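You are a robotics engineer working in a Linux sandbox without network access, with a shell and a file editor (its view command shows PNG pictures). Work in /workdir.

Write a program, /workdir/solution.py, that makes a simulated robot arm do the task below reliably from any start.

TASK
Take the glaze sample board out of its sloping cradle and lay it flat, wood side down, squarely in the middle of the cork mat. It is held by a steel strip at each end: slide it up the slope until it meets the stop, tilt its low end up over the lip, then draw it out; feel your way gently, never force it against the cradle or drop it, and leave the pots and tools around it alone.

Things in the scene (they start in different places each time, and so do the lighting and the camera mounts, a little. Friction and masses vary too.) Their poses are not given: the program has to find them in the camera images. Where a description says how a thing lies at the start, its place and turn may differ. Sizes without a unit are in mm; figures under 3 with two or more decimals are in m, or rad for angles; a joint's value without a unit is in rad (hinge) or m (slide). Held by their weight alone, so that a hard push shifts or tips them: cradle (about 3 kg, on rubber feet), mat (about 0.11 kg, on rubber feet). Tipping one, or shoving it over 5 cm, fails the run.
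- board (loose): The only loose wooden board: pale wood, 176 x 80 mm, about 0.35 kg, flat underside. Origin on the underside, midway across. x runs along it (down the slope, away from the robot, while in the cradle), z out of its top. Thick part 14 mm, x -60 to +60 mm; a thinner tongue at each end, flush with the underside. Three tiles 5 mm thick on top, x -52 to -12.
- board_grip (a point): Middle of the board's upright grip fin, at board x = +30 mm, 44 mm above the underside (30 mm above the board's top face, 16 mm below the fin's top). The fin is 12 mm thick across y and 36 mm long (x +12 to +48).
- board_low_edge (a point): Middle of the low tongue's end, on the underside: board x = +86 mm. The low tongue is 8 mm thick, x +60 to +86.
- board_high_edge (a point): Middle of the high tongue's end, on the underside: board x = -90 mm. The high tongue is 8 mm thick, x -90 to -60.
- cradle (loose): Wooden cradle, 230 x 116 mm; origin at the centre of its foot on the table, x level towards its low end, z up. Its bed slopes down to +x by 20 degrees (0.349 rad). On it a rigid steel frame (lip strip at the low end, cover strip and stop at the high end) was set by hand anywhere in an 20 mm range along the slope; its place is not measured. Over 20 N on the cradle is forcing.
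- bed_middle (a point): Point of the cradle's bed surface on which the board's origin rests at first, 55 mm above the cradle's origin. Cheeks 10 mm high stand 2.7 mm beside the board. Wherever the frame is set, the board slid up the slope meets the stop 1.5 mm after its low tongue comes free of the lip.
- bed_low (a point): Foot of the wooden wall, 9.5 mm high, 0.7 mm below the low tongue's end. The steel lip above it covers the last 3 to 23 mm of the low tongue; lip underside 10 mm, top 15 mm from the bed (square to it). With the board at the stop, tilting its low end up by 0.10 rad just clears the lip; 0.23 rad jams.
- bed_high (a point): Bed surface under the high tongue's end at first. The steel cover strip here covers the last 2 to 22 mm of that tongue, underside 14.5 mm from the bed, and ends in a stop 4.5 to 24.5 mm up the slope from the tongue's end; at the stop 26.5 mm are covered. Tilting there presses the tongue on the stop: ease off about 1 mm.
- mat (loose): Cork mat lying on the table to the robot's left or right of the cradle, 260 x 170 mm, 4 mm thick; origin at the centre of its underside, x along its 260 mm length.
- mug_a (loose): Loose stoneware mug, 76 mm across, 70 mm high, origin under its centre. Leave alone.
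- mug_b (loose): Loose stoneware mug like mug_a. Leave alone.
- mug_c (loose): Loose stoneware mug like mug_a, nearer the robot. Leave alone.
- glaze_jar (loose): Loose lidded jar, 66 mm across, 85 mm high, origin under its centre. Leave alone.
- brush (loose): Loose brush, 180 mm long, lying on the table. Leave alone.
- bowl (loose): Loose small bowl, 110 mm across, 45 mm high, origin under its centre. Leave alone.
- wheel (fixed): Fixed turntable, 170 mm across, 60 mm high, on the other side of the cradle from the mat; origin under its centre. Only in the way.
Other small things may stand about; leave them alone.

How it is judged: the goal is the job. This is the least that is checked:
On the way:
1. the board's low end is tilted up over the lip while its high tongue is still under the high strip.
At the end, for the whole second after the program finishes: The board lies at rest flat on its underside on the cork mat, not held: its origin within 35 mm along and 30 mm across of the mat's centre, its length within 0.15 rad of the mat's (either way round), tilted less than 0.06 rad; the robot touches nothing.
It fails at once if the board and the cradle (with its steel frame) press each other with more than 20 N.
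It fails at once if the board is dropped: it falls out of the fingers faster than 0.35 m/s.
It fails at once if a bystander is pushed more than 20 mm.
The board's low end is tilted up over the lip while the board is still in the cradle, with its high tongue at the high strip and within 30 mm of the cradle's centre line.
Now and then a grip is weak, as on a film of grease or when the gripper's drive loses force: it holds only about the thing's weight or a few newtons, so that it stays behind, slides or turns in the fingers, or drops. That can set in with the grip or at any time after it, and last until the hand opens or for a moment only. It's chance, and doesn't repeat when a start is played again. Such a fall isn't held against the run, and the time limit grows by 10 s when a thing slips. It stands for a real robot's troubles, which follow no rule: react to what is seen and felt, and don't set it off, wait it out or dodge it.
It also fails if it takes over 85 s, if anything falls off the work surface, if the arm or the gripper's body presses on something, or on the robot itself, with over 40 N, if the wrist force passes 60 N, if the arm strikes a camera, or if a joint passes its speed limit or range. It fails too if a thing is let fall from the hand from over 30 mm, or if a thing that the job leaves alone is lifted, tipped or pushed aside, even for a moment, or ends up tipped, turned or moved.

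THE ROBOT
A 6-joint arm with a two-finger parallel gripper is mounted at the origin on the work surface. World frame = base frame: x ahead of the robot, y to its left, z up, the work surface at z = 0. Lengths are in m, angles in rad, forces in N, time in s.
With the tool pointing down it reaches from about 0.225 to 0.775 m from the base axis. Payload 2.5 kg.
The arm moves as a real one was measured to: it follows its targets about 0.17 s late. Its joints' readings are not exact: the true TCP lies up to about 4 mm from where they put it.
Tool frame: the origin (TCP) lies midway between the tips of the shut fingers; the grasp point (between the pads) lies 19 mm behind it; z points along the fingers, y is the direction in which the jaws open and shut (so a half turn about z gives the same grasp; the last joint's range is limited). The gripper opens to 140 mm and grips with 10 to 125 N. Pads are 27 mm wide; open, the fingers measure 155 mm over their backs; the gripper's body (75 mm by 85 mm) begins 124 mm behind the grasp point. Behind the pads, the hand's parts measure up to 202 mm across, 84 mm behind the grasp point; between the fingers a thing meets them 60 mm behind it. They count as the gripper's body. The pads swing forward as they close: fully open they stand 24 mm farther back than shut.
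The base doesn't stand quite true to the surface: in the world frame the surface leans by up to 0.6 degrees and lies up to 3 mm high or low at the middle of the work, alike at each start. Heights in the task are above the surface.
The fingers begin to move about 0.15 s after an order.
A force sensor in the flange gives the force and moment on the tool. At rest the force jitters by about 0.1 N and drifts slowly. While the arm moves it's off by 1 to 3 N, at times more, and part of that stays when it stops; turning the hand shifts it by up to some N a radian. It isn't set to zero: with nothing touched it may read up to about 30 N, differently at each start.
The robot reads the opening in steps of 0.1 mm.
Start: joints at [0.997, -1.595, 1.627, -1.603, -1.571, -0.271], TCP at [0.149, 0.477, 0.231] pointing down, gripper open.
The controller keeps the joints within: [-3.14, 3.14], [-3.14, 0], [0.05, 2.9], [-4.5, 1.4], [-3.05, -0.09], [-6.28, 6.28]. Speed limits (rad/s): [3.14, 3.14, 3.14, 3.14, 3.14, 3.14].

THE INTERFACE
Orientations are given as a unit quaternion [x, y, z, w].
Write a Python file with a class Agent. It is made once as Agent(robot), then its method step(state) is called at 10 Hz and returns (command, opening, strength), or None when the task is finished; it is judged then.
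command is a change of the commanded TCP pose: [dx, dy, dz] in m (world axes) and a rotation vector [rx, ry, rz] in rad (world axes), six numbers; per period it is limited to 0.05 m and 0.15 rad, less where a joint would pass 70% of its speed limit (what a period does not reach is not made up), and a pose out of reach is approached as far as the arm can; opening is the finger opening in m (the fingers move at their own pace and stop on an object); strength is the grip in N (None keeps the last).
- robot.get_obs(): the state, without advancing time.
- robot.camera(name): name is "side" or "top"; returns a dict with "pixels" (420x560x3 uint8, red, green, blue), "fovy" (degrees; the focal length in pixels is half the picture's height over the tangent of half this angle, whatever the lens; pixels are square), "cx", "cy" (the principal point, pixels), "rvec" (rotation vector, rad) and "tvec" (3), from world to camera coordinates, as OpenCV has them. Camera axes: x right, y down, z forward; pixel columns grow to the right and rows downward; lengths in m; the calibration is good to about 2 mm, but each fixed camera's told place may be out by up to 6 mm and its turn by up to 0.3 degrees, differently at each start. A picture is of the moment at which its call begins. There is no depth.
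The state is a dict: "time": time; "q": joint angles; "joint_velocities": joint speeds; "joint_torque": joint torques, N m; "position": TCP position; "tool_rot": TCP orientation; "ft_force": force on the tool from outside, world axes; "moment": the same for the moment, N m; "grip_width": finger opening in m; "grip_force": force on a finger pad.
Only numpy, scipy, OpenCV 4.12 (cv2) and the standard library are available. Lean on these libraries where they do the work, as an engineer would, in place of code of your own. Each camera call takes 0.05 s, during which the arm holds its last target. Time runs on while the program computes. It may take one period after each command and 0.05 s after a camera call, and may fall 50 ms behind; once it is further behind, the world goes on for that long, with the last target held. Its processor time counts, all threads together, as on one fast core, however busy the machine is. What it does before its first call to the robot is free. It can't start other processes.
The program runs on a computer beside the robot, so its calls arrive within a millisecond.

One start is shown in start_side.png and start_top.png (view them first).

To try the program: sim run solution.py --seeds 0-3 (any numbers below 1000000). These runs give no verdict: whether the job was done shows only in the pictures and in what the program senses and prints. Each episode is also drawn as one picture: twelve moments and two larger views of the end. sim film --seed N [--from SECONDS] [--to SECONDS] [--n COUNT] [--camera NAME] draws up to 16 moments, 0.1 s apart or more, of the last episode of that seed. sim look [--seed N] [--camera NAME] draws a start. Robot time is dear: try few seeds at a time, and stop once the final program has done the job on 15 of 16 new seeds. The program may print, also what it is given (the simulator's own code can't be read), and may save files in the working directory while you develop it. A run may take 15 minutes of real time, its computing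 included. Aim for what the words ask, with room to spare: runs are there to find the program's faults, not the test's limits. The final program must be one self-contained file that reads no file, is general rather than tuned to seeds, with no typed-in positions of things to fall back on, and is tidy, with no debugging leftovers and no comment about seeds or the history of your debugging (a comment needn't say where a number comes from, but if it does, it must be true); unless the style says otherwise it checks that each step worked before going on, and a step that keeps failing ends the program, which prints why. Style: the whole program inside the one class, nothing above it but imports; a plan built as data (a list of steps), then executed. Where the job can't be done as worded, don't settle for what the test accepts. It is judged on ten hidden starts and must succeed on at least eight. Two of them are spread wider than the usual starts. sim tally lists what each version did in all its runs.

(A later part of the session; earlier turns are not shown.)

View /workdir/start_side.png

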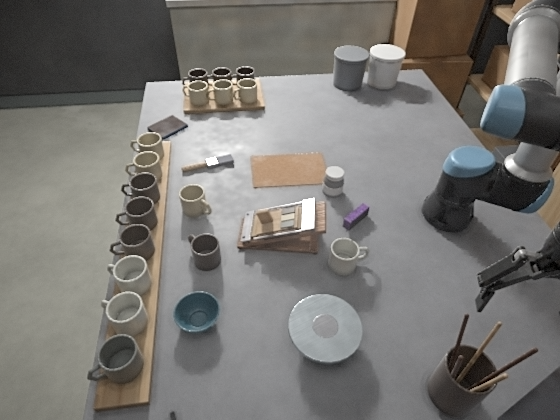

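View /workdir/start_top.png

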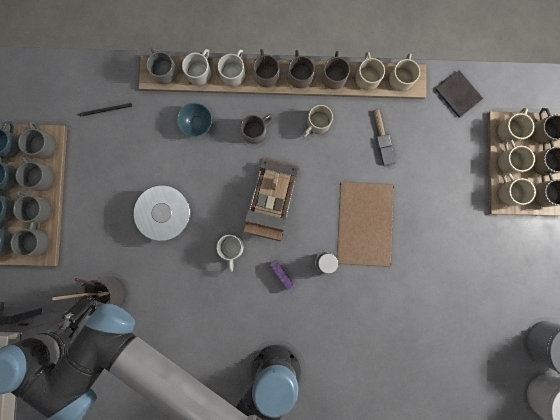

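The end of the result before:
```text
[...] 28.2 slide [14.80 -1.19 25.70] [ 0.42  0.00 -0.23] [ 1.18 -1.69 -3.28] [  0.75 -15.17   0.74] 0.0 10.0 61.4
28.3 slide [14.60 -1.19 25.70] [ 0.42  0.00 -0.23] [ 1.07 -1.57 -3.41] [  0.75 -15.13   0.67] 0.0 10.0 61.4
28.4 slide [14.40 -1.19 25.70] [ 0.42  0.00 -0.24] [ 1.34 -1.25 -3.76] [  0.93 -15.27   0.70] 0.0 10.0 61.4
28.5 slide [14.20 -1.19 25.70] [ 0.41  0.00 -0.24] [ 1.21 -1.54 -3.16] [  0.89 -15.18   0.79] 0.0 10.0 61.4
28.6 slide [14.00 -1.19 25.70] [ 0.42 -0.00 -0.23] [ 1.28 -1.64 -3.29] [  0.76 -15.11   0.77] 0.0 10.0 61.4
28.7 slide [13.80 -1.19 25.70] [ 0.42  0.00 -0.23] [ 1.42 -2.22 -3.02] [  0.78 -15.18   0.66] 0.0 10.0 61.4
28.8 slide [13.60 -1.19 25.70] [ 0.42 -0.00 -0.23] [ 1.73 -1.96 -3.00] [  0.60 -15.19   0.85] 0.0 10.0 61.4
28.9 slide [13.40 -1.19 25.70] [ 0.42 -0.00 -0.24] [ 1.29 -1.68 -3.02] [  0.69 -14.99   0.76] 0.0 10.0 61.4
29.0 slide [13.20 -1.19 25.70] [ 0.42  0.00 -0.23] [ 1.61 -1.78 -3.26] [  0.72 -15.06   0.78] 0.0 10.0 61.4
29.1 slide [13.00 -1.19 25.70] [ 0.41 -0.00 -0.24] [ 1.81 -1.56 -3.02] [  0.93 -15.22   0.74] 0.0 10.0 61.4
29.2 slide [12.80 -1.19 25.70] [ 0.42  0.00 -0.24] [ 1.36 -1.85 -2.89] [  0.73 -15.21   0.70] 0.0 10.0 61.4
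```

```bash
cd /workdir; awk 'NR>=290 && (NR<325 || NR%3==0)' o.txt | cut -c1-150
python3 - <<'E'
import pickle,numpy as np,cv2
log,pics,bed=pickle.load(open('exp.pkl','rb'))
print([p[0] for p in pics])
rows=[]
for i in (2,4,5,8,9):
    t,T,c=pics[i]
    rows.append(np.hstack([cv2.resize(c['side']['pixels'][60:260,180:420],None,fx=2.5,fy=2.5,interpolation=cv2.INTER_CUBIC)[::1],cv2.resize(c['top']['pixels'][100:300,200:440],None,fx=1.25,fy=2.5,interpolation=cv2.INTER_CUBIC)]))
rows.append(rows[0]*0)
cv2.imwrite('z.png',np.hstack([np.vstack(rows[:3]),np.vstack(rows[3:])])[...,::-1])
E
```

View /workdir/z.png

```text
29.3 slide [12.60 -1.19 25.70] [ 0.41 -0.00 -0.24] [ 1.46 -2.21 -3.32] [  0.89 -15.14   0.73] 0.0 10.0 61.4
29.4 slide [12.40 -1.19 25.70] [ 0.41  0.00 -0.24] [ 1.23 -1.44 -3.27] [  0.77 -15.22   0.68] 0.0 10.0 61.4
29.5 slide [12.20 -1.19 25.70] [ 0.41  0.00 -0.24] [ 1.26 -1.59 -3.11] [  0.80 -15.15   0.75] 0.0 10.0 61.4
29.6 slide [12.00 -1.19 25.70] [ 0.41  0.00 -0.24] [ 0.67 -1.99 -3.17] [  0.63 -15.23   0.68] 0.0 10.0 61.4
29.7 slide [11.80 -1.19 25.70] [ 0.41  0.01 -0.24] [ 1.43 -1.50 -3.44] [  0.83 -15.07   0.61] 0.0 10.0 61.4
29.8 slide [11.60 -1.19 25.70] [ 0.41  0.00 -0.24] [ 1.02 -1.77 -3.46] [  0.78 -15.20   0.65] 0.0 10.0 61.4
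29.9 slide [11.40 -1.19 25.70] [ 0.41  0.01 -0.24] [ 0.93 -1.89 -3.59] [  0.87 -15.15   0.66] 0.0 10.0 61.4
30.0 slide [11.20 -1.19 25.70] [ 0.43  0.01 -0.24] [ 1.08 -1.84 -3.13] [  0.96 -17.00   0.80] 0.0 10.0 61.4
30.1 slide [11.00 -1.19 25.70] [ 0.57  0.01 -0.16] [ 2.61 -1.60 -3.16] [  1.36 -20.32   0.98] 0.0 10.0 61.4
30.2 slide [10.80 -1.19 25.70] [ 0.70  0.02 -0.09] [ 3.84 -1.49 -2.59] [  1.58 -23.83   0.87] 0.0 10.0 61.4
30.3 slide [10.60 -1.19 25.70] [ 0.84  0.02 -0.00] [ 5.04 -0.92 -2.25] [  1.86 -27.75   0.99] 0.0 10.0 61.5
30.4 slide [10.40 -1.19 25.70] [0.98 0.02 0.07] [ 6.28 -1.45 -2.08] [  2.09 -31.54   1.09] 0.0 10.0 61.5
30.5 slide [10.20 -1.19 25.70] [1.12 0.01 0.15] [ 7.20 -1.32 -1.74] [  2.37 -35.13   1.10] 0.0 10.0 61.5
30.6 slide [10.20 -1.19 25.70] [1.07 0.01 0.23] [ 8.21 -0.87 -1.54] [  2.60 -38.24   1.15] 0.0 10.0 61.5
30.7 slide [10.20 -1.19 25.70] [1.05 0.01 0.27] [ 8.02 -1.07 -1.57] [  2.57 -39.51   1.08] 0.0 10.0 61.5
30.8 slide [10.20 -1.19 25.70] [1.04 0.01 0.28] [ 8.47 -1.12 -1.27] [  2.74 -39.73   1.01] 0.0 10.0 61.5
30.9 slide [10.20 -1.19 25.70] [1.04 0.01 0.28] [ 8.61 -1.49 -1.10] [  2.68 -40.02   1.27] 0.0 10.0 61.5
31.0 slide [10.20 -1.19 25.70] [1.04 0.01 0.28] [ 8.80 -0.87 -1.23] [  2.73 -40.02   1.12] 0.0 10.0 61.5
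31.1 back [10.20 -1.19 25.70] [1.04 0.01 0.28] [ 8.61 -0.89 -1.33] [  2.57 -40.11   1.05] 0.0 10.0 61.5
31.3 back [10.30 -1.19 25.70] [0.94 0.01 0.28] [ 8.61 -1.49 -1.22] [  2.74 -39.64   1.16] 0.0 10.0 61.5
31.4 back [10.40 -1.19 25.70] [0.86 0.01 0.26] [ 8.48 -0.78 -1.95] [  2.59 -38.55   0.97] 0.0 10.0 61.5
31.5 back [10.50 -1.19 25.70] [0.79 0.02 0.23] [ 7.51 -1.17 -1.75] [  2.67 -36.92   1.00] 0.0 10.0 61.5
31.6 back [10.60 -1.19 25.70] [0.71 0.03 0.18] [ 7.50 -1.13 -1.91] [  2.72 -35.15   0.97] 0.0 10.0 61.5
31.7 back [10.70 -1.19 25.70] [0.64 0.03 0.15] [ 6.36 -0.84 -1.77] [  2.59 -33.18   0.91] 0.0 10.0 61.5
31.8 back [10.80 -1.19 25.70] [0.57 0.03 0.11] [ 6.17 -0.96 -2.15] [  2.44 -31.35   0.84] 0.0 10.0 61.5
31.9 back [10.90 -1.19 25.70] [0.50 0.04 0.07] [ 5.48 -1.02 -2.28] [  2.67 -29.52   0.73] 0.0 10.0 61.5
32.0 back [11.00 -1.19 25.70] [0.43 0.04 0.03] [ 4.45 -1.14 -2.46] [  2.63 -27.60   0.72] 0.0 10.0 61.5
32.1 back [11.10 -1.19 25.70] [ 0.36  0.05 -0.01] [ 4.02 -0.84 -3.05] [  2.60 -25.79   0.74] 0.0 10.0 61.5
32.2 back [11.20 -1.19 25.70] [ 0.29  0.05 -0.05] [ 3.38 -0.87 -3.08] [  2.59 -23.91   0.58] 0.0 10.0 61.5
32.3 back [11.20 -1.19 25.70] [ 0.32  0.05 -0.09] [ 3.17 -0.87 -3.17] [  2.41 -22.34   0.73] 0.0 10.0 61.5
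32.4 back [11.20 -1.19 25.70] [ 0.33  0.05 -0.10] [ 2.96 -1.10 -3.42] [  2.47 -21.67   0.56] 0.0 10.0 61.4
32.5 back [11.20 -1.19 25.70] [ 0.33  0.06 -0.11] [ 2.71 -0.96 -3.62] [  2.44 -21.59   0.62] 0.0 10.0 61.4
32.6 tilt [11.20 -1.19 25.70] [ 0.33  0.05 -0.11] [ 2.70 -0.81 -3.03] [  2.42 -21.43   0.49] 0.0 10.0 61.4
32.7 tilt [11.10 -1.19 26.30] [ 0.43  0.04 -0.68] [ 2.45 -0.72 -3.26] [  2.34 -21.44   0.68] 0.0 10.0 61.4
32.8 tilt [11.00 -1.19 26.90] [ 0.49  0.03 -0.95] [ 2.57 -0.97 -2.91] [  2.31 -21.50   0.57] 0.0 10.0 61.4
33.1 tilt [10.69 -1.19 28.69] [ 0.55  0.03 -1.00] [ 2.43 -1.00 -3.20] [  2.14 -22.23   0.62] 0.0 10.0 61.5
33.4 tilt [10.34 -1.19 30.48] [ 0.60  0.03 -0.95] [ 3.21 -1.22 -2.98] [  2.37 -22.60   0.73] 0.0 10.0 61.5
33.7 tilt [ 9.97 -1.19 32.26] [ 0.65  0.02 -0.90] [ 3.37 -1.08 -1.99] [  2.10 -22.97   0.64] 0.0 10.0 61.5
34.0 tilt [ 9.58 -1.19 34.03] [ 0.70  0.02 -0.85] [ 4.39 -1.44 -2.25] [  2.20 -23.46   0.76] 0.0 10.0 61.6
34.3 tilt [ 9.15 -1.19 35.80] [ 0.75  0.01 -0.80] [ 5.09 -0.83 -1.73] [  2.19 -23.77   0.93] 0.0 10.0 61.6
34.6 tilt [ 8.70 -1.19 37.56] [ 0.79  0.01 -0.74] [ 4.77 -0.72 -1.48] [  2.10 -24.40   0.93] 0.0 10.0 61.6
34.9 tilt [ 8.23 -1.19 39.30] [ 0.84  0.01 -0.67] [ 4.77 -1.50 -1.52] [  2.37 -24.82   0.89] 0.0 10.0 61.7
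35.2 tilt [ 7.73 -1.19 41.05] [ 0.89  0.00 -0.62] [ 4.91 -0.68 -0.73] [  2.28 -25.24   0.91] 0.0 10.0 61.7
35.5 tilt [ 7.38 -1.19 42.20] [ 0.76  0.01 -0.02] [ 5.77 -0.58 -0.29] [  2.32 -25.83   0.97] 0.0 10.0 61.7
35.8 tilt [ 7.38 -1.19 42.20] [0.66 0.00 0.37] [ 6.25 -0.68 -0.53] [  2.37 -25.70   0.99] 0.0 10.0 61.7
36.2 draw [ 9.36 -1.19 42.48] [-1.05  0.04 -0.09] [ 1.78 -0.89 -2.07] [  1.90 -11.74   0.53] 0.0 10.0 61.7
36.5 draw [12.33 -1.19 42.90] [-1.64  0.01 -0.48] [-0.93 -1.35 -3.30] [ 0.73 -5.99  0.39] 0.0 10.0 61.5
36.8 draw [15.30 -1.19 43.32] [-1.61  0.01 -0.52] [-0.19 -1.27 -3.75] [ 0.87 -7.85  0.40] 0.0 10.0 61.4
37.1 draw [18.27 -1.19 43.74] [-1.58  0.01 -0.56] [-0.04 -1.36 -3.87] [ 1.03 -9.66  0.35] 0.0 10.0 61.3
37.4 draw [21.24 -1.19 44.15] [-1.57  0.02 -0.57] [-0.39 -0.18 -4.31] [  0.85 -10.31   0.51] 0.0 10.0 61.3
37.7 draw [24.21 -1.19 44.57] [-1.56  0.02 -0.58] [-0.05 -1.53 -3.90] [  0.76 -10.30   0.36] 0.0 10.0 61.3
38.0 draw [27.18 -1.19 44.99] [-1.56  0.02 -0.58] [-0.68 -1.26 -3.99] [  1.05 -10.46   0.40] 0.0 10.0 61.3
38.3 draw [30.15 -1.19 45.41] [-1.57  0.02 -0.58] [-0.39 -1.54 -4.94] [  0.97 -10.22   0.49] 0.0 10.0 61.3
38.6 draw [33.12 -1.19 45.83] [-1.56  0.02 -0.59] [-0.44 -0.69 -4.37] [  1.02 -10.24   0.38] 0.0 10.0 61.3
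38.9 draw [36.09 -1.19 46.25] [-1.56  0.02 -0.58] [-0.71 -0.65 -4.35] [  0.93 -10.28   0.46] 0.0 10.0 61.3
39.2 draw [39.06 -1.19 46.67] [-1.56  0.02 -0.59] [-0.38 -1.04 -4.61] [  1.01 -10.30   0.38] 0.0 10.0 61.3
39.5 draw [42.03 -1.19 47.08] [-1.56  0.02 -0.59] [-0.02 -1.97 -4.98] [  1.15 -10.43   0.54] 0.0 10.0 61.3
39.8 draw [42.03 -1.19 47.08] [-0.07  0.02 -0.39] [-0.17 -1.98 -4.93] [  1.09 -10.38   0.57] 0.0 10.0 61.3
40.2 lift [42.03 -1.19 48.43] [-0.03  0.02 -1.63] [-0.42 -2.15 -5.14] [  1.22 -10.28   0.49] 0.0 10.0 61.3
40.5 lift [42.03 -1.19 65.15] [ -0.02   0.02 -10.23] [-0.55 -1.16 -6.16] [  1.23 -10.30   0.34] 0.0 10.0 61.3
40.8 lift [42.03 -1.19 91.69] [  0.10   0.01 -14.46] [ 0.32 -0.19 -4.80] [  1.17 -10.23   0.40] 0.0 10.0 61.3
41.1 lift [ 42.03  -1.19 116.27] [  0.17  -0.00 -12.58] [-0.41 -1.89 -5.04] [  1.02 -10.28   0.52] 0.0 10.0 61.3
41.4 lift [ 42.03  -1.19 127.08] [ 0.14  0.00 -4.54] [-0.02 -0.97 -4.43] [  1.14 -10.33   0.56] 0.0 10.0 61.3
41.7 lift [ 42.03  -1.19 127.08] [ 0.07  0.01 -0.53] [ 0.44 -1.21 -5.11] [  1.13 -10.18   0.68] 0.0 10.0 61.3
42.0 level [ 42.03  -1.19 127.08] [ 0.05  0.01 -0.39] [ 0.20 -1.37 -5.09] [  1.14 -10.21   0.56] 0.0 10.0 61.3
42.4 level [ 30.77  -0.98 129.77] [ 7.53 -0.18 -2.26] [ 1.70 -1.59 -3.95] [  1.03 -10.63   0.61] 0.0 10.0 61.3
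42.7 level [  6.98  -0.52 135.45] [12.86 -0.27 -3.27] [ 0.14 -2.71 -5.34] [ 1.09 -8.07  0.55] 0.0 10.0 61.3
43.0 level [-14.30  -0.10 140.53] [10.38 -0.19 -2.60] [ 0.22 -1.52 -4.63] [ 1.08 -4.73  0.63] 0.0 10.0 61.3
43.3 level [-19.68  -0.00 141.82] [ 1.53  0.02 -0.64] [ 0.11 -1.54 -4.15] [ 1.19 -2.75  0.77] 0.0 10.0 61.3
43.6 level [-19.68  -0.00 141.82] [ 0.00  0.02 -0.43] [ 0.91 -0.89 -3.88] [ 0.86 -3.32  0.47] 0.0 10.0 61.3
44.0 carry [-19.33  -1.78 141.95] [-0.36  1.66 -0.56] [ 0.95 -1.19 -4.16] [ 1.19 -3.24  0.66] 0.0 10.0 61.3
44.3 carry [-14.61 -25.59 143.67] [-2.83 14.27 -1.43] [-0.33 -0.30 -4.39] [ 1.93 -3.29  0.78] 0.0 10.0 61.3
44.6 carry [ -5.93 -69.33 146.82] [-4.63 24.00 -2.09] [ 0.21  0.14 -4.95] [ 1.62 -3.37  0.76] 0.0 10.0 61.3
44.9 carry [   4.72 -123.04  150.70] [-5.43 28.58 -2.38] [-0.77 -1.51 -4.39] [ 1.23 -3.34  0.48] 0.0 10.0 61.3
45.2 carry [  15.37 -176.75  154.57] [-5.26 27.92 -2.32] [-0.93 -1.34 -4.26] [ 0.87 -3.48  0.45] 0.0 10.0 61.3
45.5 carry [  24.05 -220.49  157.73] [-4.15 21.96 -1.95] [-0.03 -1.78 -5.74] [ 0.40 -3.43  0.33] 0.0 10.0 61.3
45.8 carry [  28.77 -244.30  159.45] [-2.05 10.75 -1.25] [-1.01 -1.01 -5.10] [ 0.01 -3.61  0.11] 0.0 10.0 61.3
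46.1 carry [  29.12 -246.08  159.58] [-0.10  0.71 -0.56] [ 0.26 -1.00 -4.61] [ 0.58 -3.61  0.51] 0.0 10.0 61.3
46.4 carry [  29.12 -246.08  159.58] [ 0.01  0.11 -0.49] [ 0.34 -0.95 -4.55] [ 1.06 -3.55  0.60] 0.0 10.0 61.3
['', 'move', 'down', 'squeeze', 'slide', 'tilt', 'draw', 'lift', 'level', 'carry']
```

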